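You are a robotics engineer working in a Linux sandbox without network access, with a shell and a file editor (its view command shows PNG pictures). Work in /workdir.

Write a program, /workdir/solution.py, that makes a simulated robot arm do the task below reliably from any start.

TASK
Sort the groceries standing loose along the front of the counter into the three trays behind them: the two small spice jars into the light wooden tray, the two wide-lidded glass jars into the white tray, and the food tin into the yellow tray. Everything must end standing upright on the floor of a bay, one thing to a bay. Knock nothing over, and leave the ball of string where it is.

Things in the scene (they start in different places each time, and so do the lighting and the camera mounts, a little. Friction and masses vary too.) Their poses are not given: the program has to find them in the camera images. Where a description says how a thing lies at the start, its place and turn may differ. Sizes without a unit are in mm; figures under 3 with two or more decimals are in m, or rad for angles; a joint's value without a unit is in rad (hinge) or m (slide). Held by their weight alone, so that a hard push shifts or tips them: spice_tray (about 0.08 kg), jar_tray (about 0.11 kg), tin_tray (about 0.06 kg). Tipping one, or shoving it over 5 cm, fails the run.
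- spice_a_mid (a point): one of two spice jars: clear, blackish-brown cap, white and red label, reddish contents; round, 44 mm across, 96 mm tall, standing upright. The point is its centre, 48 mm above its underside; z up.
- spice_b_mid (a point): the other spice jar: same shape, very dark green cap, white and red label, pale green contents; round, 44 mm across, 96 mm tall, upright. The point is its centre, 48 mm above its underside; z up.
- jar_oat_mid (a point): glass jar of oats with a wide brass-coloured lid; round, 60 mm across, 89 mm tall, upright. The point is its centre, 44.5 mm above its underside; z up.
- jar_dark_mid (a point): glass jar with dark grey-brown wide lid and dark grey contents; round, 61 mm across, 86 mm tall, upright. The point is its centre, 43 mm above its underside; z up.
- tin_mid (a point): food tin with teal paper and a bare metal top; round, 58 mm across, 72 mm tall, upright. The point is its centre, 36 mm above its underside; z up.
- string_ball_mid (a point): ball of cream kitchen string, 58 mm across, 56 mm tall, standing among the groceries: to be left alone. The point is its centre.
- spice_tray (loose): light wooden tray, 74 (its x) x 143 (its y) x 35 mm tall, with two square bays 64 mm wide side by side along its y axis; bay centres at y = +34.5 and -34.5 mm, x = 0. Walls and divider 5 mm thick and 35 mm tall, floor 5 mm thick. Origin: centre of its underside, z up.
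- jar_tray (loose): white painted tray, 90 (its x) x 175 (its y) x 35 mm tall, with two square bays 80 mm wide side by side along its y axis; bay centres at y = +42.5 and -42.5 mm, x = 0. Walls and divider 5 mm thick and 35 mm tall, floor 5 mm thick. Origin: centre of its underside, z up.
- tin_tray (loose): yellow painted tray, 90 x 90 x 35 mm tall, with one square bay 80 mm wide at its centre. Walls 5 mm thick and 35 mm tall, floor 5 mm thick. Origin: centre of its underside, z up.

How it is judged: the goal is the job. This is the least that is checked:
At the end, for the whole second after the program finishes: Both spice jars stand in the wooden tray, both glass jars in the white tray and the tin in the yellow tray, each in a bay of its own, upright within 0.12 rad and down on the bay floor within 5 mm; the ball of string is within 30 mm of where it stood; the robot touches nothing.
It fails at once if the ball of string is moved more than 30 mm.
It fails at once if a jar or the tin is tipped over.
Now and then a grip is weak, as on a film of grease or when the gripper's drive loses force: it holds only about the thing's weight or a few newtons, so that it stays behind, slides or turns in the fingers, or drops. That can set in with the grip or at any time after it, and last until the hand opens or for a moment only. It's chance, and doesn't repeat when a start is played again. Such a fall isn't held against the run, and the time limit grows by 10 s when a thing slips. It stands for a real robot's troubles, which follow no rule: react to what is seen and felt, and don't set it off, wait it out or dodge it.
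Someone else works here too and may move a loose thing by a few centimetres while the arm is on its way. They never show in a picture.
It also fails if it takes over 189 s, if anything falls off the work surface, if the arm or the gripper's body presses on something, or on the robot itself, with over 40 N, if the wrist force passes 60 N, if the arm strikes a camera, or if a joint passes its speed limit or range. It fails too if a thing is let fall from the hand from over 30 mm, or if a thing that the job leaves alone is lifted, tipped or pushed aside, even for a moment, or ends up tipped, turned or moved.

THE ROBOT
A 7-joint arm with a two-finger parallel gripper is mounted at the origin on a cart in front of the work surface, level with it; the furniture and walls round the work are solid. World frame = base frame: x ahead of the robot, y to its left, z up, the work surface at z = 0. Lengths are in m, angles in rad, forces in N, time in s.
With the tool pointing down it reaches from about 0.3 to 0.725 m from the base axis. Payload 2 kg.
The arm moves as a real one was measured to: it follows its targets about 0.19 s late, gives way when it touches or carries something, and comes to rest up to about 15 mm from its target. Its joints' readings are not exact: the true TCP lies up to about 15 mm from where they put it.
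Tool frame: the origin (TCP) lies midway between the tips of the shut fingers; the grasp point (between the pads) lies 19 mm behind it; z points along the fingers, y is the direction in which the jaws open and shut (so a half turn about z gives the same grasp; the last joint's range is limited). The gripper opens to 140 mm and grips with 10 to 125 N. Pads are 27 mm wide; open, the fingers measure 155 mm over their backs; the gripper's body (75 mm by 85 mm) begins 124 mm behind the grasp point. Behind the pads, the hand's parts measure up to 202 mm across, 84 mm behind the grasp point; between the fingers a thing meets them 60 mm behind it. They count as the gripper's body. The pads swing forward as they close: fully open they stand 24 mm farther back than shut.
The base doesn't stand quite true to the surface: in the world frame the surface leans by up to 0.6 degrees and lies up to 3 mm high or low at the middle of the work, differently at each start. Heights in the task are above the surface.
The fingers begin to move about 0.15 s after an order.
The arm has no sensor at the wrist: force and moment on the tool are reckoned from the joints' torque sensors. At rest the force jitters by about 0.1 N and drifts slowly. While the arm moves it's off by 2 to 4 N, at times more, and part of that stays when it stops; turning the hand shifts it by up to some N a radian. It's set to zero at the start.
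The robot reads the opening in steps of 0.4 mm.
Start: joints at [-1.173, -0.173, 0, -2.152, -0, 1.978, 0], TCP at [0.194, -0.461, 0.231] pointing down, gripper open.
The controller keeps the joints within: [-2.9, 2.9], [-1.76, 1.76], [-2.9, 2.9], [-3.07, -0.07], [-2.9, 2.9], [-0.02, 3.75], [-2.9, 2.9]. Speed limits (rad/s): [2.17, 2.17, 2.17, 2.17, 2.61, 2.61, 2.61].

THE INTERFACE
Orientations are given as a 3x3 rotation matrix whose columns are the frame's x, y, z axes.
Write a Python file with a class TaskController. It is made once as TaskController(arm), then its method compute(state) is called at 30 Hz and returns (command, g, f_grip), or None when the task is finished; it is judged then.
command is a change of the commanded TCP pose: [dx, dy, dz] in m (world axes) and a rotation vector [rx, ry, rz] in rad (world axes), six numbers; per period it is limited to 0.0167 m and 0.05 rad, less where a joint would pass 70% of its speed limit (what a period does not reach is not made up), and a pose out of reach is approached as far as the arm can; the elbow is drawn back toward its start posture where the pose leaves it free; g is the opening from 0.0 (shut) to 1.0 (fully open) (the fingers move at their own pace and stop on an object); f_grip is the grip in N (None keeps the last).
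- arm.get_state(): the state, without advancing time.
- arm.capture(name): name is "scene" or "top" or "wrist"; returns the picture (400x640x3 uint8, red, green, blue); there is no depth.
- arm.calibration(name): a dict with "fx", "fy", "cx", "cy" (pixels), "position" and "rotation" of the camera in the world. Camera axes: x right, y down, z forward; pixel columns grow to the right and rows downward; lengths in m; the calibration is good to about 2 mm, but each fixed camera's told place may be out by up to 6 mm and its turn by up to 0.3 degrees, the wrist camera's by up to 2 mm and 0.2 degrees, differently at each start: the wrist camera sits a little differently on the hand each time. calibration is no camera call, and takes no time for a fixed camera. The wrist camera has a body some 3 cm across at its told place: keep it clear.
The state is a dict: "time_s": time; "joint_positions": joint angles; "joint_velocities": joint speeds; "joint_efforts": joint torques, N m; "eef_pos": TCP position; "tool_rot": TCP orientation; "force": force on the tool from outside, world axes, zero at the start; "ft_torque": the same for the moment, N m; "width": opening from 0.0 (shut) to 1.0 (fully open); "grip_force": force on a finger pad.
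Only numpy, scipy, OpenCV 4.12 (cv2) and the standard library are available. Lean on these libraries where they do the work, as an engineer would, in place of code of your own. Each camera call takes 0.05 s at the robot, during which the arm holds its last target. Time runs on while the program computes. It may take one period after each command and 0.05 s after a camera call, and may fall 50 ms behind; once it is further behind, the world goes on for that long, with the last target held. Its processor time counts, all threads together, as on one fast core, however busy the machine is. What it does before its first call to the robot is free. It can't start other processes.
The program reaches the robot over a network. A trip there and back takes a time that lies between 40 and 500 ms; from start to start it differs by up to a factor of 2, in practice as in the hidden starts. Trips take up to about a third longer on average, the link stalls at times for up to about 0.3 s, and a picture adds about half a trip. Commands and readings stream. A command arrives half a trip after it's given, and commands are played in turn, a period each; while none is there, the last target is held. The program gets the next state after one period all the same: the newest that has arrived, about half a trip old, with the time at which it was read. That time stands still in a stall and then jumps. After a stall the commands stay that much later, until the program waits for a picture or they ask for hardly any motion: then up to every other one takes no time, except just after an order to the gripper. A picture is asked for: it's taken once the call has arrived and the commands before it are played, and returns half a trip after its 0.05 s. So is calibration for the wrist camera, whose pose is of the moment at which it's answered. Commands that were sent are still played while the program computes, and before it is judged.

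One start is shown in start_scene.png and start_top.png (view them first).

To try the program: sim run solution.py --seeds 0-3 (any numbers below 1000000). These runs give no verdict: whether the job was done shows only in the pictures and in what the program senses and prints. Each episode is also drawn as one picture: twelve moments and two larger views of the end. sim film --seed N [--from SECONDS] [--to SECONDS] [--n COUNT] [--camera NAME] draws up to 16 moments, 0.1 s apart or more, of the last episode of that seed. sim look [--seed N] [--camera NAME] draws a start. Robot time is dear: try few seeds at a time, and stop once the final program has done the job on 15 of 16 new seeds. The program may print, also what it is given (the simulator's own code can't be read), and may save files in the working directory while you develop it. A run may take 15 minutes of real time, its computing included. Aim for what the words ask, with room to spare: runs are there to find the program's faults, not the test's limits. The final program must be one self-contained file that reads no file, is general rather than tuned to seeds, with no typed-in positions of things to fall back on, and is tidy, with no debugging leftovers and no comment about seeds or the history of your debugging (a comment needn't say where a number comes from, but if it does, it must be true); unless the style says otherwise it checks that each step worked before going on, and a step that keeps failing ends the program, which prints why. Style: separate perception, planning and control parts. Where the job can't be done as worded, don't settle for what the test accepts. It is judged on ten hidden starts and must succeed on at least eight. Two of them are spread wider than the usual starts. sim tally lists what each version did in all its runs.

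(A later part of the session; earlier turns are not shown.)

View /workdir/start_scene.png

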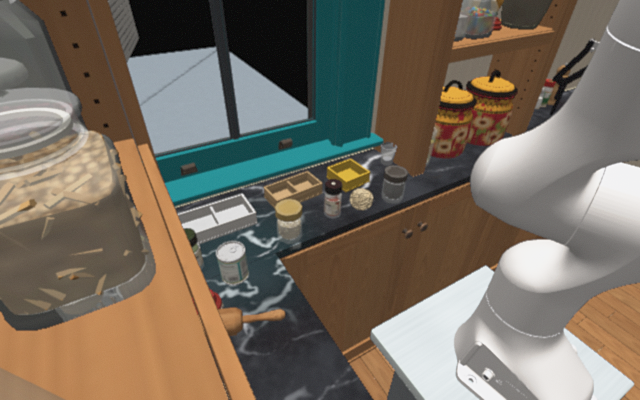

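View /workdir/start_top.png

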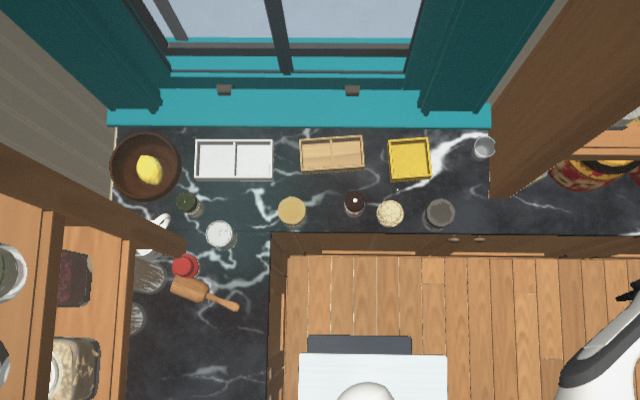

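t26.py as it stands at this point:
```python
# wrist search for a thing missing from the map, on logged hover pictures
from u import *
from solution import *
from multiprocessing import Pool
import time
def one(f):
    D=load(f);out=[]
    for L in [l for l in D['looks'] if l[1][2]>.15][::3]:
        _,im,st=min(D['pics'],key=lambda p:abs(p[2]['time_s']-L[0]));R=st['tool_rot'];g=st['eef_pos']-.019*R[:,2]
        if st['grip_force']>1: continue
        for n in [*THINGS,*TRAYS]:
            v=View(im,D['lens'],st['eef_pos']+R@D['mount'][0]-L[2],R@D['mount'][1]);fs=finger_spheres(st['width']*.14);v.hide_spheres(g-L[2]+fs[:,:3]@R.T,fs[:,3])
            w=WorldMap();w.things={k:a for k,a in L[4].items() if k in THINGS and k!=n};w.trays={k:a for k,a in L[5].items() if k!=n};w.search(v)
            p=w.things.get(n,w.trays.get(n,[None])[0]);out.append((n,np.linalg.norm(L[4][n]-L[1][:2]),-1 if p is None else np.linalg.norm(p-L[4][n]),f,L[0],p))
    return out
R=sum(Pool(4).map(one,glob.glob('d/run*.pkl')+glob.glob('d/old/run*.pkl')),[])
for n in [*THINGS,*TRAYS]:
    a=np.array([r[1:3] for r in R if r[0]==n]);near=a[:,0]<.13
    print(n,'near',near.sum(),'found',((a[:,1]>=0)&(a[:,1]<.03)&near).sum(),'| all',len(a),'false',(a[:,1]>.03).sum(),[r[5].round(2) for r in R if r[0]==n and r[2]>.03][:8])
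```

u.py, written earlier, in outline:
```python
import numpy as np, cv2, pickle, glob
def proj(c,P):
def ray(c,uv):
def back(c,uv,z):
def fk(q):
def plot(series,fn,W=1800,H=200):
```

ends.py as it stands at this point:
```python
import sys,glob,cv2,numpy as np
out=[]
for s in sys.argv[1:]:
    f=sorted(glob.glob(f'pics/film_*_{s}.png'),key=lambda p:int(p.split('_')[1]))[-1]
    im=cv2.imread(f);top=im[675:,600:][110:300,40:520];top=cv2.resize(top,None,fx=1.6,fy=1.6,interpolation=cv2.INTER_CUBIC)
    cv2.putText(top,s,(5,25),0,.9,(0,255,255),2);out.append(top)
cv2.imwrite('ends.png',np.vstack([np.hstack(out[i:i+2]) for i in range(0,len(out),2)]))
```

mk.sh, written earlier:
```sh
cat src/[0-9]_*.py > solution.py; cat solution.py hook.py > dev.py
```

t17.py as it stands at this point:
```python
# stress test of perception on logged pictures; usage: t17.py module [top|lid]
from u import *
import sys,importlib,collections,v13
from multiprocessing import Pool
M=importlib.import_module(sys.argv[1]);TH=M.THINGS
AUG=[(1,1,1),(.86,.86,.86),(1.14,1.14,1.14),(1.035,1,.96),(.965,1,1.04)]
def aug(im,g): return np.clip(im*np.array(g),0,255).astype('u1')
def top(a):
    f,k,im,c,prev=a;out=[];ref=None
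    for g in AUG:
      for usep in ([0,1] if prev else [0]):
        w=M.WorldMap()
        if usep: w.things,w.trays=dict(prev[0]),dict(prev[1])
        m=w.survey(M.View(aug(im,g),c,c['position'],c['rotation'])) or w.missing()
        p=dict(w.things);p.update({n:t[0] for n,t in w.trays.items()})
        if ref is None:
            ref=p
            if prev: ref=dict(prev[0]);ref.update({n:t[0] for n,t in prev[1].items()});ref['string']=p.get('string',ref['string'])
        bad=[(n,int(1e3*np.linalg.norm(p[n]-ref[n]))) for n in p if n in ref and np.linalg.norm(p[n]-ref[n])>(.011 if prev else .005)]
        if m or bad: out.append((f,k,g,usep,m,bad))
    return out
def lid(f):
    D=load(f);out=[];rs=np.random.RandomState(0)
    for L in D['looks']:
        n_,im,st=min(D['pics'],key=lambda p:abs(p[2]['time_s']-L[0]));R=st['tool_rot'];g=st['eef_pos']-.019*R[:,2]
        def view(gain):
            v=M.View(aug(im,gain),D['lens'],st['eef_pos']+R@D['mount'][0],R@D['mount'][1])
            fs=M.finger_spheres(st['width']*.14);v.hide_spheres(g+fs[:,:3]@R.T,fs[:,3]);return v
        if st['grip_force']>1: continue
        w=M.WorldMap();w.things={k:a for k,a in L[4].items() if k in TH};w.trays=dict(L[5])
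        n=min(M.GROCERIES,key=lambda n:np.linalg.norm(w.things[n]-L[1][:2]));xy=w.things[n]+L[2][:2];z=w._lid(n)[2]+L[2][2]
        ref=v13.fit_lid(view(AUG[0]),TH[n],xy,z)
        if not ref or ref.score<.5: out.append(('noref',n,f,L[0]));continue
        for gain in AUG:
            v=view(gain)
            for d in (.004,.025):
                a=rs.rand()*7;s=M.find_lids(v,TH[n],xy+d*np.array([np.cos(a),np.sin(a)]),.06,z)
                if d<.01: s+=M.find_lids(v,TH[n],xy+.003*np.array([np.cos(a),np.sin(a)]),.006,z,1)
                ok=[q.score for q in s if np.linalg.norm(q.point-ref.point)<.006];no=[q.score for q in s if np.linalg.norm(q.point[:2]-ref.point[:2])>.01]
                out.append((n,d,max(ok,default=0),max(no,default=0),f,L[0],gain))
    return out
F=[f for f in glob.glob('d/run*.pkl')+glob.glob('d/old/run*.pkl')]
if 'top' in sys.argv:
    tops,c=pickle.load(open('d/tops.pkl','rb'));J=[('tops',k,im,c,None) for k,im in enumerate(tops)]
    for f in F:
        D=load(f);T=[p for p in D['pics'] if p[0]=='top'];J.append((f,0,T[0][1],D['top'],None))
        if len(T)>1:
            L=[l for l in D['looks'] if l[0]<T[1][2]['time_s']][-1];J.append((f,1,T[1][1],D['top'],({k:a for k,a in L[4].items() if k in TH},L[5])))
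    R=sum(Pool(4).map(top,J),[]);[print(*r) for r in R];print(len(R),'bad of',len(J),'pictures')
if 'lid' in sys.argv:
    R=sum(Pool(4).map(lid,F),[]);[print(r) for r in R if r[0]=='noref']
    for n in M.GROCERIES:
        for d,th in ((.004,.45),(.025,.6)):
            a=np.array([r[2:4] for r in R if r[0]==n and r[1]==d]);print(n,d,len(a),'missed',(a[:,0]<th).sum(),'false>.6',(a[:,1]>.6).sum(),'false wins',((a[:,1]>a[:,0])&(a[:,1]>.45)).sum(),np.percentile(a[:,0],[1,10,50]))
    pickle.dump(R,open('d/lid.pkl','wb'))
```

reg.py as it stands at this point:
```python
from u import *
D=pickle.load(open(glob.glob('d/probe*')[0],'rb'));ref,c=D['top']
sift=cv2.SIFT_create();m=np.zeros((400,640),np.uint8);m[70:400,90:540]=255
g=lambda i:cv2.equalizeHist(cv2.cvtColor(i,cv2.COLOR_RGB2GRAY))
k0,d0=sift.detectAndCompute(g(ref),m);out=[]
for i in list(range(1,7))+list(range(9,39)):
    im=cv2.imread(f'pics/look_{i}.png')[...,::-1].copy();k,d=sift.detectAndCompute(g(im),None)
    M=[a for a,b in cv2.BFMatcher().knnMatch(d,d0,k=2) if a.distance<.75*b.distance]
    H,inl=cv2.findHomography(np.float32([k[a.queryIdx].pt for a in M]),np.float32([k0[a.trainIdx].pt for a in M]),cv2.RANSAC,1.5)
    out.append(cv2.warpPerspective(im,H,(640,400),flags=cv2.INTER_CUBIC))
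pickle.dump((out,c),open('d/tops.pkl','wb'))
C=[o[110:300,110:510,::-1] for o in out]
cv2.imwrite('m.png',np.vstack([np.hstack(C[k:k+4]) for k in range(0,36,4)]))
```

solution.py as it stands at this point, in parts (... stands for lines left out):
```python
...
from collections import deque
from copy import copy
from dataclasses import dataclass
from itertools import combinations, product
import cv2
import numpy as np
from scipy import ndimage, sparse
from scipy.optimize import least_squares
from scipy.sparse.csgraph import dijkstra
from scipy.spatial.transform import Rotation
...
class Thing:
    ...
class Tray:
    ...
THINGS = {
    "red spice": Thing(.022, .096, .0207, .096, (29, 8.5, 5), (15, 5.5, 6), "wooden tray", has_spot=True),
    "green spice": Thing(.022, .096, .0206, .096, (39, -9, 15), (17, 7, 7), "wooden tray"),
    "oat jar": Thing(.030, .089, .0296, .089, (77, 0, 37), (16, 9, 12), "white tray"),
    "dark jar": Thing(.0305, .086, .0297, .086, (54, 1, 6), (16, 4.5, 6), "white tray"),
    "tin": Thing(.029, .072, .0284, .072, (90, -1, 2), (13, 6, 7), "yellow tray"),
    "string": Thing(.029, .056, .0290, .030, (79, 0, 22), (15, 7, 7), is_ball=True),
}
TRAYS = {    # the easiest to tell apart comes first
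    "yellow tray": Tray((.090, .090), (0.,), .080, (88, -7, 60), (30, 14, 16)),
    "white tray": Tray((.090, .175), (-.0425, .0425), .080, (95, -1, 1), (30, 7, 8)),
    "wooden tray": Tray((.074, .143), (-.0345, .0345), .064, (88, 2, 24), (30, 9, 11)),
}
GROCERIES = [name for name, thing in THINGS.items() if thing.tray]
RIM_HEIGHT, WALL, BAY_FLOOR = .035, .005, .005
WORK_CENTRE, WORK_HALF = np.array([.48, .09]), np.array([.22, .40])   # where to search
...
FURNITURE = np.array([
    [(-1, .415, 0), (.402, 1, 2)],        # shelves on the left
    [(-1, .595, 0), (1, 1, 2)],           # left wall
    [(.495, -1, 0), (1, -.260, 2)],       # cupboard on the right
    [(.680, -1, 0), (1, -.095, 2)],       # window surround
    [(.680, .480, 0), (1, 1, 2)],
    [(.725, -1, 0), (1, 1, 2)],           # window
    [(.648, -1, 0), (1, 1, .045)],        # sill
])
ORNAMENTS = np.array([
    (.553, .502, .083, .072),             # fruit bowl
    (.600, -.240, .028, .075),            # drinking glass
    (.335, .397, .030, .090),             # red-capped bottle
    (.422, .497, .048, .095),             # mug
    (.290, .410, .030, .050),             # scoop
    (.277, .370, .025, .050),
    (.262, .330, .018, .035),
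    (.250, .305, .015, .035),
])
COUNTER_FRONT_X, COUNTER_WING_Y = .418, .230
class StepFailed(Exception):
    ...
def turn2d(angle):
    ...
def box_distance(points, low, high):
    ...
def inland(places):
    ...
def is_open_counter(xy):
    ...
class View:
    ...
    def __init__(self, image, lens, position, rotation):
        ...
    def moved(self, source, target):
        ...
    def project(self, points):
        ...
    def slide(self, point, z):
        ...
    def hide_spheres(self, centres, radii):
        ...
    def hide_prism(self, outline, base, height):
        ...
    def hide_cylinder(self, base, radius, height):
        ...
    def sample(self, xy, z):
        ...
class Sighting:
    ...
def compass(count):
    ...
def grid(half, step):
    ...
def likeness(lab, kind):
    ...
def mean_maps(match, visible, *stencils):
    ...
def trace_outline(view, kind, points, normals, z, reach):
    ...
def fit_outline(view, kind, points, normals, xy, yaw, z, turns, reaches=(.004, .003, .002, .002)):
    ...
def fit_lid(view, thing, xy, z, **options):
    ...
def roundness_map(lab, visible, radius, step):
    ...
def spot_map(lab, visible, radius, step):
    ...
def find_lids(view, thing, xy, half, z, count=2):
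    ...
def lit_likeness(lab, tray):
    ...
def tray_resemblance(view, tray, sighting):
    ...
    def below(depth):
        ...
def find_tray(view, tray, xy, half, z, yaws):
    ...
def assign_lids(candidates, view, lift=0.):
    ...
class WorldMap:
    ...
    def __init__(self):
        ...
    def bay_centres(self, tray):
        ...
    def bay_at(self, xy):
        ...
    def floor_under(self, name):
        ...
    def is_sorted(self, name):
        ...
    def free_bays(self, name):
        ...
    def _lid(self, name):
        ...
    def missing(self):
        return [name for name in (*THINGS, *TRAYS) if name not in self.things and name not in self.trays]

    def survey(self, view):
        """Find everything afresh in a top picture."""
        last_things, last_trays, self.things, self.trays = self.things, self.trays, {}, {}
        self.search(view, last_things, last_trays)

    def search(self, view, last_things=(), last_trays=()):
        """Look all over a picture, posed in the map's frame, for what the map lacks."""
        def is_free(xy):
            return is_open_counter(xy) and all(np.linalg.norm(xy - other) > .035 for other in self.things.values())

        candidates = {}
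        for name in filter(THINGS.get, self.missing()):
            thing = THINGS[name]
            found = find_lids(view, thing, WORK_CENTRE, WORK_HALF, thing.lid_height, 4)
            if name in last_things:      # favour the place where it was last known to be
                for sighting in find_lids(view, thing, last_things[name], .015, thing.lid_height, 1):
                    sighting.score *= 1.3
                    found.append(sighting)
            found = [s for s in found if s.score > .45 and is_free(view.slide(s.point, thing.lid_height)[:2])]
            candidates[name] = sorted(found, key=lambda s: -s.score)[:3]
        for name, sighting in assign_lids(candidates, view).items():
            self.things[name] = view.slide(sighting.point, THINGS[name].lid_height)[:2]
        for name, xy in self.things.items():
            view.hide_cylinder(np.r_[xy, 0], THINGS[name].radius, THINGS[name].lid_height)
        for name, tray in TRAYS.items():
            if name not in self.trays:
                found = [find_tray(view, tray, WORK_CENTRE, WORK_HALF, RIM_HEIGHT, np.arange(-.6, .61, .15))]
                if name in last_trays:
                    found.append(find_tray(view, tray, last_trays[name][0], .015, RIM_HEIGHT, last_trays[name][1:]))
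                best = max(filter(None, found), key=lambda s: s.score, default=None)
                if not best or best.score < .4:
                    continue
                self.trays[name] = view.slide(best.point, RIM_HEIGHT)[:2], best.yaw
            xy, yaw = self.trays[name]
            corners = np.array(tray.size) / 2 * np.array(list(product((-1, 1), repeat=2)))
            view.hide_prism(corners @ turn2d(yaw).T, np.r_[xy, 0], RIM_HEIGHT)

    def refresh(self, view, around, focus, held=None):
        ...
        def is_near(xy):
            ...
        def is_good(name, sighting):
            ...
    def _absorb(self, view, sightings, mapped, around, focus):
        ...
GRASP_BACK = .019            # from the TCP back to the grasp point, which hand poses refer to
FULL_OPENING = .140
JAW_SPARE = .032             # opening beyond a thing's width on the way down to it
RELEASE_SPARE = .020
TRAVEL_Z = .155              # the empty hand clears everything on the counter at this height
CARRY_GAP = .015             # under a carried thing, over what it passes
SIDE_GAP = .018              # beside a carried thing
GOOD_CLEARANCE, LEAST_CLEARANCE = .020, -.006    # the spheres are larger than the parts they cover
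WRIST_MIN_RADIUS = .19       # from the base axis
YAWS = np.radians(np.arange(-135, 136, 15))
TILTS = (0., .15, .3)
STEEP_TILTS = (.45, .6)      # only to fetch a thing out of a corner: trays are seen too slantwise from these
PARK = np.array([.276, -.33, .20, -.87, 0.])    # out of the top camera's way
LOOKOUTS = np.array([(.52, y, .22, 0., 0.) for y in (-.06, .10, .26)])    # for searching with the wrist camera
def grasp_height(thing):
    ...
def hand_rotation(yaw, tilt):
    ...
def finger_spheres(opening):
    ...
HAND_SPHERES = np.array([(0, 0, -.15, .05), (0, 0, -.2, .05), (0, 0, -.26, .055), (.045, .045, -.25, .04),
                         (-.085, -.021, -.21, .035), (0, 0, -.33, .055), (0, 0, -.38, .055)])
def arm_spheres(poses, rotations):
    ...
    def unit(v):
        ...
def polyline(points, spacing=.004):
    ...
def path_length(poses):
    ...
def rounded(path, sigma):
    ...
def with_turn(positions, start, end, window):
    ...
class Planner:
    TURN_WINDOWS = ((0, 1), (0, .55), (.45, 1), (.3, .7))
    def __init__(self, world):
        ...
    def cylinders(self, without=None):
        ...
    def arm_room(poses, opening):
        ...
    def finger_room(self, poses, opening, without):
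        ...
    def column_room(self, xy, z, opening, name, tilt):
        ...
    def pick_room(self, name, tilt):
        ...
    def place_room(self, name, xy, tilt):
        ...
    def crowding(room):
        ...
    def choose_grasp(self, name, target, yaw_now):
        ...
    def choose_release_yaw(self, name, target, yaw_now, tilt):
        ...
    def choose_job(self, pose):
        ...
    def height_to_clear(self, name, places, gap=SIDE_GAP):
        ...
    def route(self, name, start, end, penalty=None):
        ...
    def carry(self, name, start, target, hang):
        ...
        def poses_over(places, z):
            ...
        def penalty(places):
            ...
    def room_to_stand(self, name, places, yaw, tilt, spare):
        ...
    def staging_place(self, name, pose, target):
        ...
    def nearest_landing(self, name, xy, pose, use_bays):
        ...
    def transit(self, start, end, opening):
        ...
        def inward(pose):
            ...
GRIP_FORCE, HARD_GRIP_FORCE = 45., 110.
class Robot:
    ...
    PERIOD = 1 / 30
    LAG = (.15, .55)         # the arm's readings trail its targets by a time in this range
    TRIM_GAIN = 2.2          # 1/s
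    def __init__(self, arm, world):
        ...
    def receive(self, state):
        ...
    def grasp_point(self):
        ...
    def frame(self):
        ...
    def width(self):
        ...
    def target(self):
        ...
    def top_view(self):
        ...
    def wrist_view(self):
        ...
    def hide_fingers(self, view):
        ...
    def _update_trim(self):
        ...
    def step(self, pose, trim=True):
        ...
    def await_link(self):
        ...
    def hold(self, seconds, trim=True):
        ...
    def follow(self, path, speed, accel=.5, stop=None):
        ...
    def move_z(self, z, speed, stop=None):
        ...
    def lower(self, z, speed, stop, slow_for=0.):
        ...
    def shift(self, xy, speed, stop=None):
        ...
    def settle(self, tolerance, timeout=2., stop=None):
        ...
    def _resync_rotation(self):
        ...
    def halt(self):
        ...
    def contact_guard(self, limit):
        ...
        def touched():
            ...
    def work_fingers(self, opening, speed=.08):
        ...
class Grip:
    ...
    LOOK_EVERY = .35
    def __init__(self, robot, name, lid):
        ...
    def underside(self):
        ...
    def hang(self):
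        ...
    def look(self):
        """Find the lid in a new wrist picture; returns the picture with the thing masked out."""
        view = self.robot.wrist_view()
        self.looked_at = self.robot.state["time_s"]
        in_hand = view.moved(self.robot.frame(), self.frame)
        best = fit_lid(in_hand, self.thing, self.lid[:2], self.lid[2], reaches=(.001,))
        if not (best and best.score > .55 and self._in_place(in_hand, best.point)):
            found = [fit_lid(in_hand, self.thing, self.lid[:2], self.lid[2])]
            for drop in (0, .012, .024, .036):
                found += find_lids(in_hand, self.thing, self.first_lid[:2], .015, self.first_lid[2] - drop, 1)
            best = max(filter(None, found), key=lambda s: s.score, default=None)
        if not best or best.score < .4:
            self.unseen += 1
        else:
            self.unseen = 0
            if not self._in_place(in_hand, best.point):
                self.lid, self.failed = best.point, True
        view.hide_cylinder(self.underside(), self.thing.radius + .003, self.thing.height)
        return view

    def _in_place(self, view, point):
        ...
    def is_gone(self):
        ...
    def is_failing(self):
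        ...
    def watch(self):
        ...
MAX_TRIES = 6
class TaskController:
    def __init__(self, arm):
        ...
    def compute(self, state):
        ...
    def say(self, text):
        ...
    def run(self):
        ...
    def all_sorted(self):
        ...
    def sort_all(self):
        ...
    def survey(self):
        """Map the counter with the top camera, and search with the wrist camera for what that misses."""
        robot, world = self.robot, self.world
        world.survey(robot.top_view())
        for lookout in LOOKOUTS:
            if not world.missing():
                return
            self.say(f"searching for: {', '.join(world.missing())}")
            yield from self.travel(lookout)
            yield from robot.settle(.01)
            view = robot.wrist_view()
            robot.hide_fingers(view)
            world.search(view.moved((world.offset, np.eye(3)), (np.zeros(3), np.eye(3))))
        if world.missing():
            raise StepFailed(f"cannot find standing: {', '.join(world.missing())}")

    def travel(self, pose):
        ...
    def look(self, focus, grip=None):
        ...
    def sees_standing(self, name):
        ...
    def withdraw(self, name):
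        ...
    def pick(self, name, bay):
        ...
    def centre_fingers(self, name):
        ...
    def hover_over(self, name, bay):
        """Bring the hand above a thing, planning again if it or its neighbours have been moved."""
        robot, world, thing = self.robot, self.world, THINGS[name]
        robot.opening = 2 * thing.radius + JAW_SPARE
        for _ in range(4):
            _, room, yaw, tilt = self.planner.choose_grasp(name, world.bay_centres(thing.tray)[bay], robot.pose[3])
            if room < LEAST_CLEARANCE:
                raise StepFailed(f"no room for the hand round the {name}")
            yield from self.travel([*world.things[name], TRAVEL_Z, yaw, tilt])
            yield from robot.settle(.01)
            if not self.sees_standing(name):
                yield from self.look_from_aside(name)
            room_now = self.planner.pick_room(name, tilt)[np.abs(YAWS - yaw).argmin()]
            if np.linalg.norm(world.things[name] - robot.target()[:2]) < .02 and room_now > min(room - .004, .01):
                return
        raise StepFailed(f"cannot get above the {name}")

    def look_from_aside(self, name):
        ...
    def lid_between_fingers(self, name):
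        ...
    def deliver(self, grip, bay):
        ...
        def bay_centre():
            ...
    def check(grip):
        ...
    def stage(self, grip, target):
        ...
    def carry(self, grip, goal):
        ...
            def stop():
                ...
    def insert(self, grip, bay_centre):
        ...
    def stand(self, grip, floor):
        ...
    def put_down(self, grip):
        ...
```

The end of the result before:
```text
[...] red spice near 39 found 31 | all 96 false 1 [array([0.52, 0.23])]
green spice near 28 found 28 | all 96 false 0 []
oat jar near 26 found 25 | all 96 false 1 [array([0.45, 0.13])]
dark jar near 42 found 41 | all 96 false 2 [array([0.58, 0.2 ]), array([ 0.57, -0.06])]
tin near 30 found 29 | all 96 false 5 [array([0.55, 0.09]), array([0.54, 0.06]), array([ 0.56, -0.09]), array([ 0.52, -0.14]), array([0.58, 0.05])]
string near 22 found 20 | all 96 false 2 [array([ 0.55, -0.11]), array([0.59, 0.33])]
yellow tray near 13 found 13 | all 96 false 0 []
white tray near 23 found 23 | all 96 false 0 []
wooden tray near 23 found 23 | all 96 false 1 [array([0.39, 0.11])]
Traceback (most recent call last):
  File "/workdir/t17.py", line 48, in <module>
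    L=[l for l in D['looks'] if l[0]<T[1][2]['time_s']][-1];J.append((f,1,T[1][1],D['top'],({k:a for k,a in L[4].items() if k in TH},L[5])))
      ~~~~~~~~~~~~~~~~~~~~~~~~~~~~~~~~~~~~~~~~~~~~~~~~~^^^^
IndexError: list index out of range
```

```bash
cd /workdir && python3 - <<'E'
def sub(f,a,b):
    s=open(f).read();assert s.count(a)==1,(f,a);open(f,'w').write(s.replace(a,b))
M='src/2_map.py'
sub(M,"self.search(view, last_things, last_trays)","self.search(view, .45, last_things, last_trays)")
sub(M,"def search(self, view, last_things=(), last_trays=()):","def search(self, view, least_score=.6, last_things=(), last_trays=()):")
sub(M,"if s.score > .45 and is_free","if s.score > least_score and is_free")
sub(M,"best.score < .4:","best.score < least_score:")
sub('t17.py',"if len(T)>1:","if len(T)>1 and D['looks']:")
E
sh mk.sh; export OMP_NUM_THREADS=1; python3 t17.py solution top; python3 t26.py; python3 t7.py d/run*.pkl d/old/run*.pkl 2>&1 | grep -v string | tail -40; awk 'length>120{print FILENAME": "FNR}' solution.py
```

```bash
cd /workdir && for s in $(seq 400 447); do sim look --seed $s --camera top; done | tail -2; ls pics | grep -c look_
```

```text
d/run_490184.pkl 1 (1, 1, 1) 0 [] [('red spice', 22)]
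d/run_490184.pkl 1 (1, 1, 1) 1 [] [('red spice', 22)]
d/run_490184.pkl 1 (0.86, 0.86, 0.86) 0 [] [('red spice', 22)]
d/run_490184.pkl 1 (0.86, 0.86, 0.86) 1 [] [('red spice', 22)]
d/run_490184.pkl 1 (1.14, 1.14, 1.14) 0 [] [('red spice', 22)]
d/run_490184.pkl 1 (1.14, 1.14, 1.14) 1 [] [('red spice', 22)]
d/run_490184.pkl 1 (1.035, 1, 0.96) 0 [] [('red spice', 22)]
d/run_490184.pkl 1 (1.035, 1, 0.96) 1 [] [('red spice', 22)]
d/run_490184.pkl 1 (0.965, 1, 1.04) 0 [] [('red spice', 22)]
d/run_490184.pkl 1 (0.965, 1, 1.04) 1 [] [('red spice', 22)]
d/old/run_490053.pkl 1 (1.035, 1, 0.96) 0 ['dark jar', 'tin', 'yellow tray', 'white tray', 'wooden tray'] []
d/old/run_490053.pkl 1 (1.035, 1, 0.96) 1 ['dark jar', 'white tray'] []
12 bad of 84 pictures
red spice near 39 found 31 | all 96 false 0 []
green spice near 28 found 28 | all 96 false 0 []
oat jar near 26 found 25 | all 96 false 0 []
dark jar near 42 found 41 | all 96 false 0 []
tin near 30 found 29 | all 96 false 1 [array([0.58, 0.05])]
string near 22 found 17 | all 96 false 0 []
yellow tray near 13 found 13 | all 96 false 0 []
white tray near 23 found 23 | all 96 false 0 []
wooden tray near 23 found 23 | all 96 false 0 []
d/run_490184.pkl 21.825 no green spice
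d/run_490184.pkl 22.1167 no green spice
d/old/run_489191.pkl 53.475 tin False [ 9. -9.] 0.98 0.63
d/old/run_489191.pkl 76.9083 grip red spice [-1.1 -1.6  7.2] 0 5
d/old/run_489764.pkl 104.225 dark jar dz [np.float64(-6.422116967655092), np.float64(0.6238313913345337), np.float64(1.0)]
d/old/run_490326.pkl 29.6583 grip oat jar [0.3 0.3 3.5] 0 6
d/old/run_490621.pkl 69.4583 grip red spice [-0.1 -0.4 -6.1] 0 109
d/old/run_490764.pkl 48.0333 red spice False [ 6. 11.] 0.68 1.0
d/old/run_490764.pkl 51.1583 red spice False [ 5. 11.] 0.66 1.0
dark jar 68 dz -0.1 sd 1.1 score [0.6238 0.7941 0.8603] seen 1.0
green spice 49 dz -0.2 sd 0.9 score [0.7785 0.8244 0.8873] seen 0.9
hold dark jar 27 dz 1.7 sd 1.3 score [0.7139 0.8583 0.9146] seen 1.0
hold green spice 28 dz 2.1 sd 1.7 score [0.8263 0.8427 0.882 ] seen 1.0
hold oat jar 26 dz 2.4 sd 1.9 score [0.7291 0.8139 0.8884] seen 1.0
hold red spice 28 dz 2.0 sd 1.3 score [0.7753 0.8763 0.9269] seen 1.0
hold tin 29 dz 3.0 sd 1.2 score [0.7932 0.8588 0.938 ] seen 1.0
oat jar 50 dz -0.4 sd 0.8 score [0.7111 0.8147 0.948 ] seen 1.0
red spice 60 dz -0.2 sd 0.8 score [0.6231 0.8236 0.9452] seen 1.0
tin 56 dz 0.7 sd 0.7 score [0.7621 0.8587 0.9536] seen 1.0
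white tray 98 dz 0.9 sd 1.2 score [0.7279 0.8737 0.9495] seen 0.28225806451612906
wooden tray 105 dz 0.8 sd 1.0 score [0.6541 0.7706 0.8786] seen 0.33
yellow tray 53 dz 0.7 sd 0.8 score [0.8831 0.9009 0.9174] seen 0.4875
```

```text
picture: /workdir/pics/look_86.png
picture: /workdir/pics/look_87.png
87
```

```bash
cd /workdir && sed -e 's/list(range(1,7))+list(range(9,39))/range(40,88)/; s/tops.pkl/tops2.pkl/; s/range(0,36,4)/range(0,48,4)/' reg.py > reg2.py && python3 reg2.py && sed 's/tops.pkl/tops2.pkl/' t14.py > t14b.py && OMP_NUM_THREADS=1 python3 t14b.py | cut -c1-130; cat > t27.py <<'E'
from u import *
import solution as S
from solution import *
D=load('d/old/run_490053.pkl');T=[p for p in D['pics'] if p[0]=='top'][1];c=D['top']
o=S.find_tray
def ft(v,t,*a):
    r=o(v,t,*a);print(t.size,r);return r
S.find_tray=ft
for g in ((1,1,1),(1.035,1,.96)):
    im=np.clip(T[1]*np.array(g),0,255).astype('u1');w=WorldMap();w.survey(View(im,c,c['position'],c['rotation']));print(w.things)
cv2.imwrite('m2.png',cv2.resize(im[70:260,60:560],None,fx=3,fy=3)[...,::-1])
E
python3 t27.py
```

View /workdir/m2.png

```text
0 [] 6 0.07s far 0.09 barrier 0.035 room 0.003  stage dark jar 0.45 [0.46 0.4 ]->[0.46 0.33] r6 0.05s
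1 [] 12 0.08s far 0.08 barrier 0.056 room 0.002  stage green spice 0.45 [0.47 0.38]->[0.46 0.33] r29 0.07s
2 [] 20 0.07s far 0.08 barrier 0.035 room 0.002  stage red spice 0.45 [0.47 0.38]->[0.46 0.33] r28 0.07s
3 [] 16 0.06s far 0.09 barrier 0.086 room 0.002  stage tin 0.45 [0.45 0.38]->[0.45 0.33] r27 0.07s
4 [] 5 0.06s far 0.10 barrier 0.056 room 0.002  stage tin 0.45 [0.46 0.39]->[0.46 0.33] r16 0.06s
5 [] 3 0.07s far 0.08 barrier 0.056 room 0.002  stage oat jar 0.45 [0.46 0.4 ]->[0.44 0.33] r3 0.06s
6 [] 11 0.08s far 0.07 barrier 0.035 room 0.002 
7 [] 12 0.07s far 0.14 barrier 0.056 room 0.002  stage green spice 0.45 [0.46 0.38]->[0.46 0.2 ] r23 0.07s
8 [] 21 0.07s far 0.08 barrier 0.035 room 0.014  stage green spice 0.45 [0.46 0.38]->[0.46 0.33] r24 0.07s
9 [] 17 0.06s far 0.07 barrier 0.056 room 0.003 
10 [] 20 0.07s far 0.07 barrier 0.056 room 0.003 
11 [] 19 0.07s far 0.15 barrier 0.035 room 0.002 
12 [] 23 0.06s far 0.16 barrier 0.035 room 0.007 
13 [] 17 0.06s far 0.07 barrier 0.056 room 0.002 
14 [] 20 0.06s far 0.12 barrier 0.035 room 0.002 
15 [] 12 0.06s far 0.09 barrier 0.056 room 0.003 
16 [] 16 0.05s far 0.14 barrier 0.056 room 0.003 
17 [] 19 0.10s far 0.08 barrier 0.035 room 0.009 
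18 [] 21 0.06s far 0.07 barrier 0.056 room 0.003  stage green spice 0.45 [0.45 0.38]->[0.45 0.33] r26 0.06s
19 [] 20 0.06s far 0.07 barrier 0.056 room 0.010 
20 [] 16 0.07s far 0.12 barrier 0.056 room 0.002 
21 [] 14 0.08s far 0.08 barrier 0.035 room 0.011  stage green spice 0.45 [0.47 0.4 ]->[0.46 0.33] r14 0.08s
22 [] 10 0.06s far 0.14 barrier 0.056 room 0.002  stage green spice 0.45 [0.47 0.4 ]->[0.46 0.33] r10 0.07s
23 [] 22 0.06s far 0.08 barrier 0.056 room 0.002 
24 [] 18 0.05s far 0.08 barrier 0.086 room 0.002 
25 [] 24 0.06s far 0.10 barrier 0.056 room 0.002 
26 [] 19 0.06s far 0.08 barrier 0.056 room 0.003 
27 [] 13 0.06s far 0.14 barrier 0.056 room 0.004 
28 [] 15 0.08s far 0.08 barrier 0.056 room 0.002 
29 [] 21 0.07s far 0.08 barrier 0.035 room 0.007 
30 [] 5 0.07s far 0.08 barrier 0.035 room 0.002  stage red spice 0.45 [0.46 0.41]->[0.5  0.24] r5 0.06s
31 [] 13 0.05s far 0.14 barrier 0.056 room 0.002 
32 [] 14 0.06s far 0.08 barrier 0.035 room 0.010 
33 [] 11 0.06s far 0.08 barrier 0.035 room 0.004 
34 [] 19 0.06s far 0.06 barrier 0.035 room 0.002 
35 [] 21 0.05s far 0.08 barrier 0.056 room 0.004 
36 [] 21 0.06s far 0.09 barrier 0.056 room 0.002 
37 [] 21 0.06s far 0.09 barrier 0.035 room 0.002 
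38 [] 16 0.07s far 0.08 barrier 0.035 room 0.003 
39 [] 19 0.06s far 0.08 barrier 0.035 room 0.003 
40 [] 2 0.06s far 0.08 barrier 0.056 room 0.003  stage oat jar 0.45 [0.45 0.4 ]->[0.46 0.33] r2 0.06s
41 [] 17 0.06s far 0.07 barrier 0.035 room 0.004 
42 [] 22 0.06s far 0.07 barrier 0.035 room 0.017 
43 [] 5 0.06s far 0.09 barrier 0.056 room 0.002 
44 [] 18 0.07s far 0.08 barrier 0.056 room 0.003 
45 [] 14 0.06s far 0.08 barrier 0.056 room 0.002  stage dark jar 0.45 [0.44 0.38]->[0.42 0.33] r24 0.05s
46 [] 17 0.07s far 0.10 barrier 0.094 room 0.002 
47 [] 20 0.06s far 0.10 barrier 0.056 room 0.002 
(0.09, 0.09) Sighting(point=array([ 0.5527, -0.1113,  0.0911]), yaw=np.float64(-0.041788811402692576), score=np.float64(0.6377651627756957), seen=np.float64(0.95))
(0.09, 0.175) Sighting(point=array([0.5636, 0.1031, 0.0463]), yaw=np.float64(-0.0624837513861236), score=np.float64(0.8018250324536446), seen=np.float64(0.7983870967741935))
(0.074, 0.143) Sighting(point=array([0.5557, 0.3108, 0.0488]), yaw=np.float64(-0.08079801491200458), score=np.float64(0.8025735396926799), seen=np.float64(0.72))
{'red spice': array([0.5646, 0.3509]), 'green spice': array([0.5608, 0.2767]), 'oat jar': array([0.5719, 0.1451]), 'dark jar': array([0.5684, 0.0568]), 'tin': array([ 0.5691, -0.12  ]), 'string': array([0.4563, 0.0775])}
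(0.09, 0.09) Sighting(point=array([ 0.5537, -0.1122,  0.0847]), yaw=np.float64(-0.05371325772259), score=np.float64(0.37407105223670245), seen=np.float64(1.0))
(0.09, 0.175) Sighting(point=array([0.5633, 0.103 , 0.0477]), yaw=np.float64(-0.06211205769882101), score=np.float64(0.4178258754039798), seen=np.float64(0.9032258064516129))
(0.074, 0.143) Sighting(point=array([0.5414, 0.0916, 0.1046]), yaw=np.float64(-0.06204209881487085), score=np.float64(0.35064262344149894), seen=np.float64(0.76))
{'red spice': array([0.5646, 0.3509]), 'green spice': array([0.5608, 0.2767]), 'oat jar': array([0.5719, 0.1451]), 'string': array([0.4563, 0.0775])}
```

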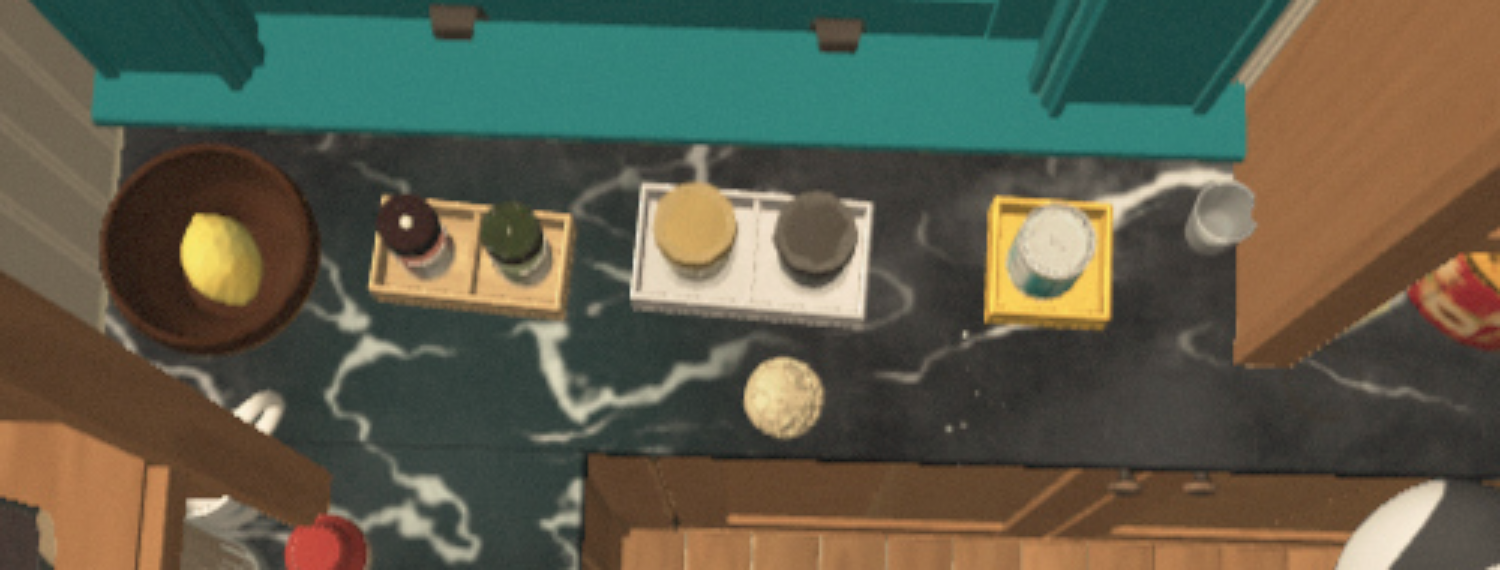

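```bash
cd /workdir && cat dev.py > dev2.py && cat >> dev2.py <<'E'
_sv=WorldMap.survey
def _survey(s,v):
    _sv(s,v); print('[dev] top missing',s.missing())
    s.things.pop('red spice',0); s.things.pop('dark jar',0); s.trays.pop('yellow tray',0)
WorldMap.survey=_survey
_ss=TaskController.sees_standing; _seen=set()
def _sees(s,n):
    if n not in _seen and n in ('dark jar','green spice'): _seen.add(n); return False
    return _ss(s,n)
TaskController.sees_standing=_sees
E
sim run dev2.py --seeds 300 2>&1 | tail -32; md5sum solution.py; sim run solution.py --seeds 301 2>&1 | tail -16;  python3 ends.py 300 301
```

View /workdir/ends.png

```text
seed 300: ran (134.08 s, 10.75 s of it while the program computed)
  peaks (forces smoothed over 0.04 s; joint_speed as a share of its limit): {'wrist_N': 5.62, 'joint_speed': 0.48}; upsets: ['spice_a was moved 15 mm at 6.8 s']
  printed:
    [dev] top missing []
       0.2 s  searching for: red spice, dark jar, yellow tray
      18.6 s  [dev] red spice moved [-14.7   6. ]
      18.6 s  [dev] dark jar moved [-1.6 12.2]
      24.5 s  the oat jar stands in the white tray
      31.4 s  the grip on the red spice is weak: gripping again
      48.2 s  the red spice stands in the wooden tray
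      62.4 s  [dev] yellow tray moved [-6.9 12. ]
      68.3 s  the tin stands in the yellow tray
      71.7 s  cannot see the dark jar: looking from aside
      95.3 s  the dark jar stands in the white tray
      97.2 s  cannot see the green spice: looking from aside
     123.0 s  the green spice stands in the wooden tray
    [dev] top missing []
     127.5 s  searching for: red spice, dark jar, yellow tray
     132.0 s  done: all five stand in their bays
    [dev] log /workdir/d/run_491134.pkl qd (np.float64(1.2461450307644246), 98.2)
seed 300 drawn, picture: /workdir/pics/film_77_300.png
1 run
79a5bc3ca5d99519b066cfe59025b638  solution.py
seed 301: ran (114.59 s, 11.3 s of it while the program computed)
  peaks (forces smoothed over 0.04 s; joint_speed as a share of its limit): {'wrist_N': 5.84, 'joint_speed': 0.38}; upsets: ['spice_a was moved 23 mm at 4.2 s']
  printed:
      43.2 s  the dark jar stands in the white tray
      87.9 s  the oat jar stands in the white tray
     107.4 s  the tin stands in the yellow tray
     111.8 s  done: all five stand in their bays
seed 301 drawn, picture: /workdir/pics/film_78_301.png
1 run
```

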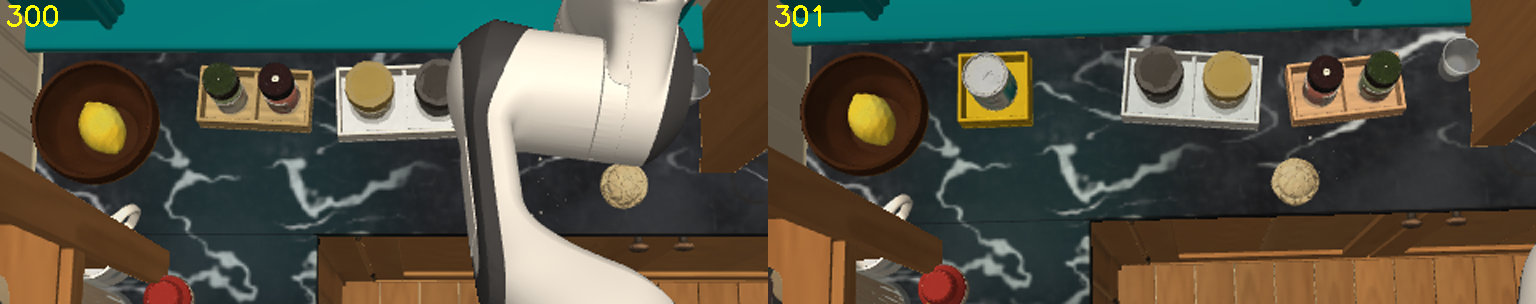

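```bash
cd /workdir && python3 - <<'E'
f='src/6_job.py';s=open(f).read()
a='''            yield from robot.settle(.01)
            view = robot.wrist_view()
'''
assert s.count(a)==1
open(f,'w').write(s.replace(a,'''            yield from robot.settle(.01)
            self.look(None)      # measures the offset on what is mapped already
            view = robot.wrist_view()
'''))
E
sh mk.sh; awk 'length>120{print FILENAME": "FNR}' solution.py; grep -n -i "seed\|\[dev\]\|environ\|open(" solution.py; md5sum solution.py; sim run solution.py --seeds 500-507 2>&1 | grep -v "stands in the\|drawn" | tee r500.txt; rm -f ends.png; python3 ends.py 500 501 502 503 504 505 506 507
```

View /workdir/ends.png

```text
98637c39479d6ee5b5df755f49103cba  solution.py
seed 500: ran (129.01 s, 9.43 s of it while the program computed)
  peaks (forces smoothed over 0.04 s; joint_speed as a share of its limit): {'wrist_N': 7.12, 'joint_speed': 0.69}; upsets: ['spice_a was moved 22 mm at 12.9 s']
  printed:
      96.2 s  the green spice is out of its corner
     126.0 s  done: all five stand in their bays
seed 501: ran (107.87 s, 9.01 s of it while the program computed)
  peaks (forces smoothed over 0.04 s; joint_speed as a share of its limit): {'wrist_N': 6.6, 'joint_speed': 0.41}
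  printed:
     105.0 s  done: all five stand in their bays
seed 502: ran (112.85 s, 9.3 s of it while the program computed)
  peaks (forces smoothed over 0.04 s; joint_speed as a share of its limit): {'wrist_N': 6.4, 'joint_speed': 0.44}; upsets: ['spice_a was moved 20 mm at 3.5 s']
  printed:
     110.0 s  done: all five stand in their bays
seed 503: ran (105.23 s, 8.75 s of it while the program computed)
  peaks (forces smoothed over 0.04 s; joint_speed as a share of its limit): {'wrist_N': 7.12, 'joint_speed': 0.48}
  printed:
      80.0 s  the grip on the red spice is weak: gripping again
     102.4 s  done: all five stand in their bays
seed 504: ran (114.32 s, 9.61 s of it while the program computed)
  peaks (forces smoothed over 0.04 s; joint_speed as a share of its limit): {'wrist_N': 6.69, 'joint_speed': 0.37}
  printed:
     111.2 s  done: all five stand in their bays
seed 505: ran (103.32 s, 8.42 s of it while the program computed)
  peaks (forces smoothed over 0.04 s; joint_speed as a share of its limit): {'wrist_N': 6.54, 'joint_speed': 0.44}
  printed:
     100.4 s  done: all five stand in their bays
seed 506: ran (125.57 s, 9.78 s of it while the program computed)
  peaks (forces smoothed over 0.04 s; joint_speed as a share of its limit): {'wrist_N': 5.91, 'joint_speed': 0.48}; upsets: ['spice_a was moved 34 mm at 6.7 s']
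  printed:
      93.3 s  the grip on the tin failed
     122.7 s  done: all five stand in their bays
seed 507: ran (115.25 s, 9.1 s of it while the program computed)
  peaks (forces smoothed over 0.04 s; joint_speed as a share of its limit): {'wrist_N': 6.46, 'joint_speed': 0.37}
  printed:
      30.6 s  the grip on the tin failed
      76.9 s  the grip on the oat jar is weak: gripping again
     112.5 s  done: all five stand in their bays
8 run
```

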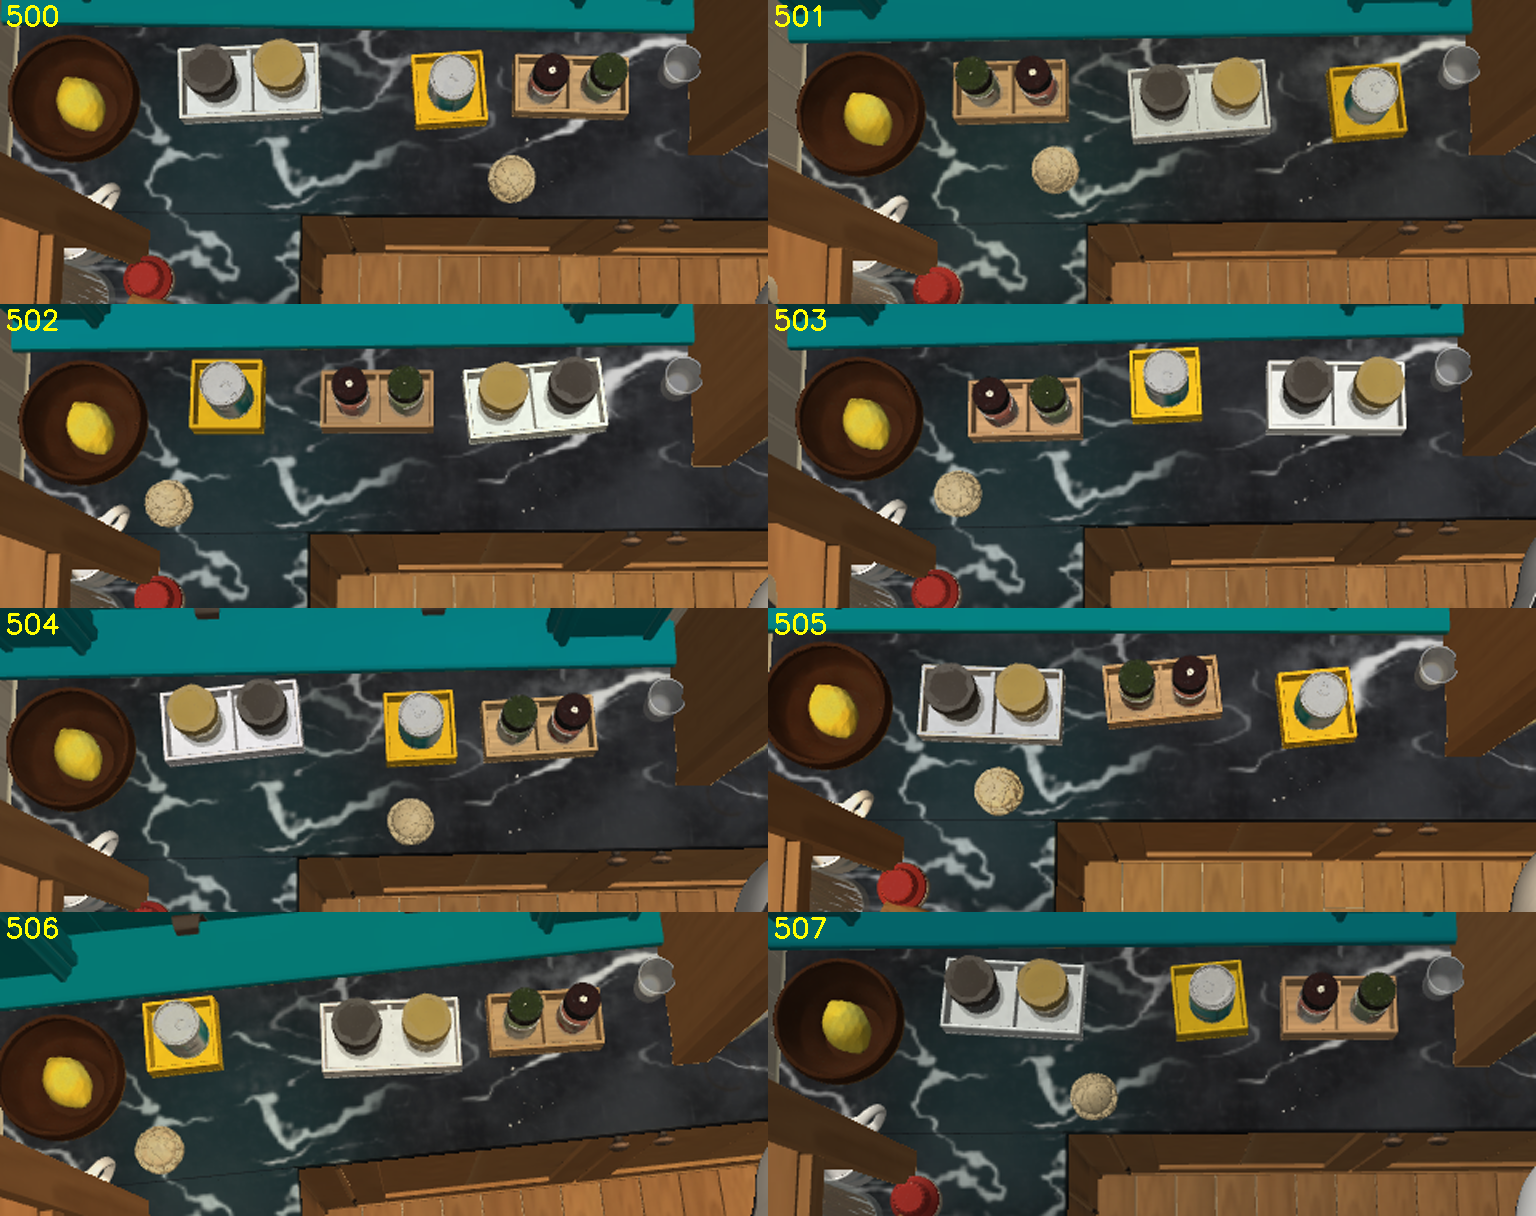

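```bash
cd /workdir && md5sum solution.py; sim run solution.py --seeds 508-515 2>&1 | grep -v "stands in the\|drawn" | tee r508.txt; rm -f ends.png; python3 ends.py 508 509 510 511 512 513 514 515; sim tally | tail -9
```

View /workdir/ends.png

```text
98637c39479d6ee5b5df755f49103cba  solution.py
seed 508: ran (108.35 s, 9.18 s of it while the program computed)
  peaks (forces smoothed over 0.04 s; joint_speed as a share of its limit): {'wrist_N': 6.46, 'joint_speed': 0.35}; upsets: ['spice_a was moved 34 mm at 4.3 s']
  printed:
     105.5 s  done: all five stand in their bays
seed 509: ran (108.02 s, 8.21 s of it while the program computed)
  peaks (forces smoothed over 0.04 s; joint_speed as a share of its limit): {'wrist_N': 6.14, 'joint_speed': 0.35}
  printed:
      25.5 s  the grip on the red spice is weak: gripping again
     105.3 s  done: all five stand in their bays
seed 510: ran (105.03 s, 8.38 s of it while the program computed)
  peaks (forces smoothed over 0.04 s; joint_speed as a share of its limit): {'wrist_N': 5.58, 'joint_speed': 0.51}
  printed:
     102.1 s  done: all five stand in their bays
seed 511: ran (95.42 s, 8.28 s of it while the program computed)
  peaks (forces smoothed over 0.04 s; joint_speed as a share of its limit): {'wrist_N': 6.14, 'joint_speed': 0.41}
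  printed:
      92.5 s  done: all five stand in their bays
seed 512: ran (103.87 s, 8.36 s of it while the program computed)
  peaks (forces smoothed over 0.04 s; joint_speed as a share of its limit): {'wrist_N': 5.12, 'joint_speed': 0.58}
  printed:
     100.9 s  done: all five stand in their bays
seed 513: ran (134.37 s, 9.22 s of it while the program computed)
  peaks (forces smoothed over 0.04 s; joint_speed as a share of its limit): {'wrist_N': 6.59, 'joint_speed': 0.48}; upsets: ['spice_a was moved 31 mm at 4.2 s']
  printed:
      96.7 s  the grip on the oat jar is weak: gripping again
     105.7 s  the oat jar is out of its corner
     131.4 s  done: all five stand in their bays
seed 514: ran (111.35 s, 9.78 s of it while the program computed)
  peaks (forces smoothed over 0.04 s; joint_speed as a share of its limit): {'wrist_N': 6.67, 'joint_speed': 0.37}
  printed:
     108.4 s  done: all five stand in their bays
seed 515: ran (131.02 s, 9.37 s of it while the program computed)
  peaks (forces smoothed over 0.04 s; joint_speed as a share of its limit): {'wrist_N': 5.59, 'joint_speed': 0.39}
  printed:
      29.7 s  the grip on the red spice is weak: gripping again
      77.6 s  the grip on the green spice is weak: gripping again
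     128.2 s  done: all five stand in their bays
8 run
version 11, dev.py: 1 runs, on seeds 102; peak wrist force 8 N, highest fall 3 mm, largest shift of a thing to be left alone 1 mm
version 12, dev.py: 4 runs, on seeds 21,102,210,215; peak wrist force 6 N, highest fall 3 mm, largest shift of a thing to be left alone 1 mm
version 13, solution.py: 16 runs, on seeds 200-215; peak wrist force 10 N, highest fall 1 mm, largest shift of a thing to be left alone 1 mm
version 14, dev2.py: 1 runs, on seeds 215; peak wrist force 5 N, highest fall 1 mm, largest shift of a thing to be left alone 1 mm
version 15, solution.py: 10 runs, on seeds 210,215,300-307; peak wrist force 6 N, highest fall 2 mm, largest shift of a thing to be left alone 1 mm
version 16, dev2.py: 2 runs, on seeds 300-301; peak wrist force 5 N, highest fall 0 mm, largest shift of a thing to be left alone 1 mm
version 17, dev2.py: 1 runs, on seeds 300; peak wrist force 6 N, highest fall 0 mm, largest shift of a thing to be left alone 1 mm
version 18, solution.py: 1 runs, on seeds 301; peak wrist force 6 N, highest fall 0 mm, largest shift of a thing to be left alone 1 mm
version 19, solution.py as it stands: 16 runs, on seeds 500-515; peak wrist force 7 N, highest fall 3 mm, largest shift of a thing to be left alone 1 mm
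```

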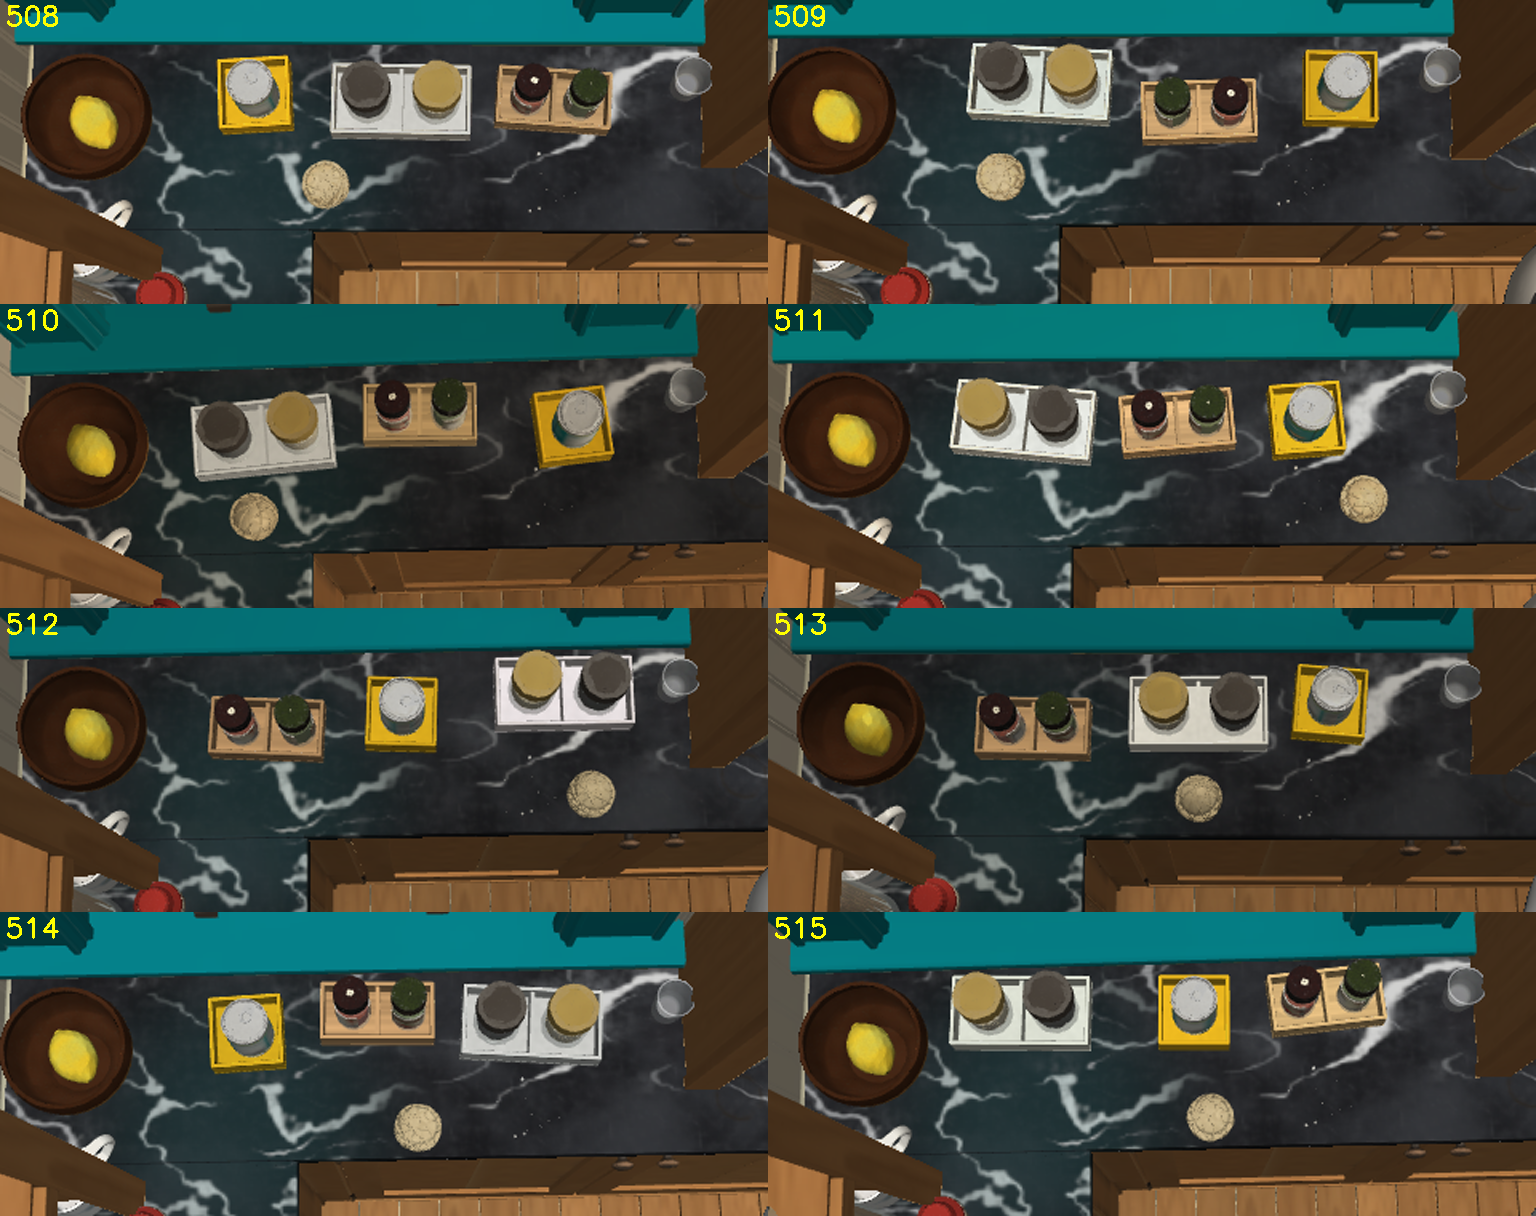

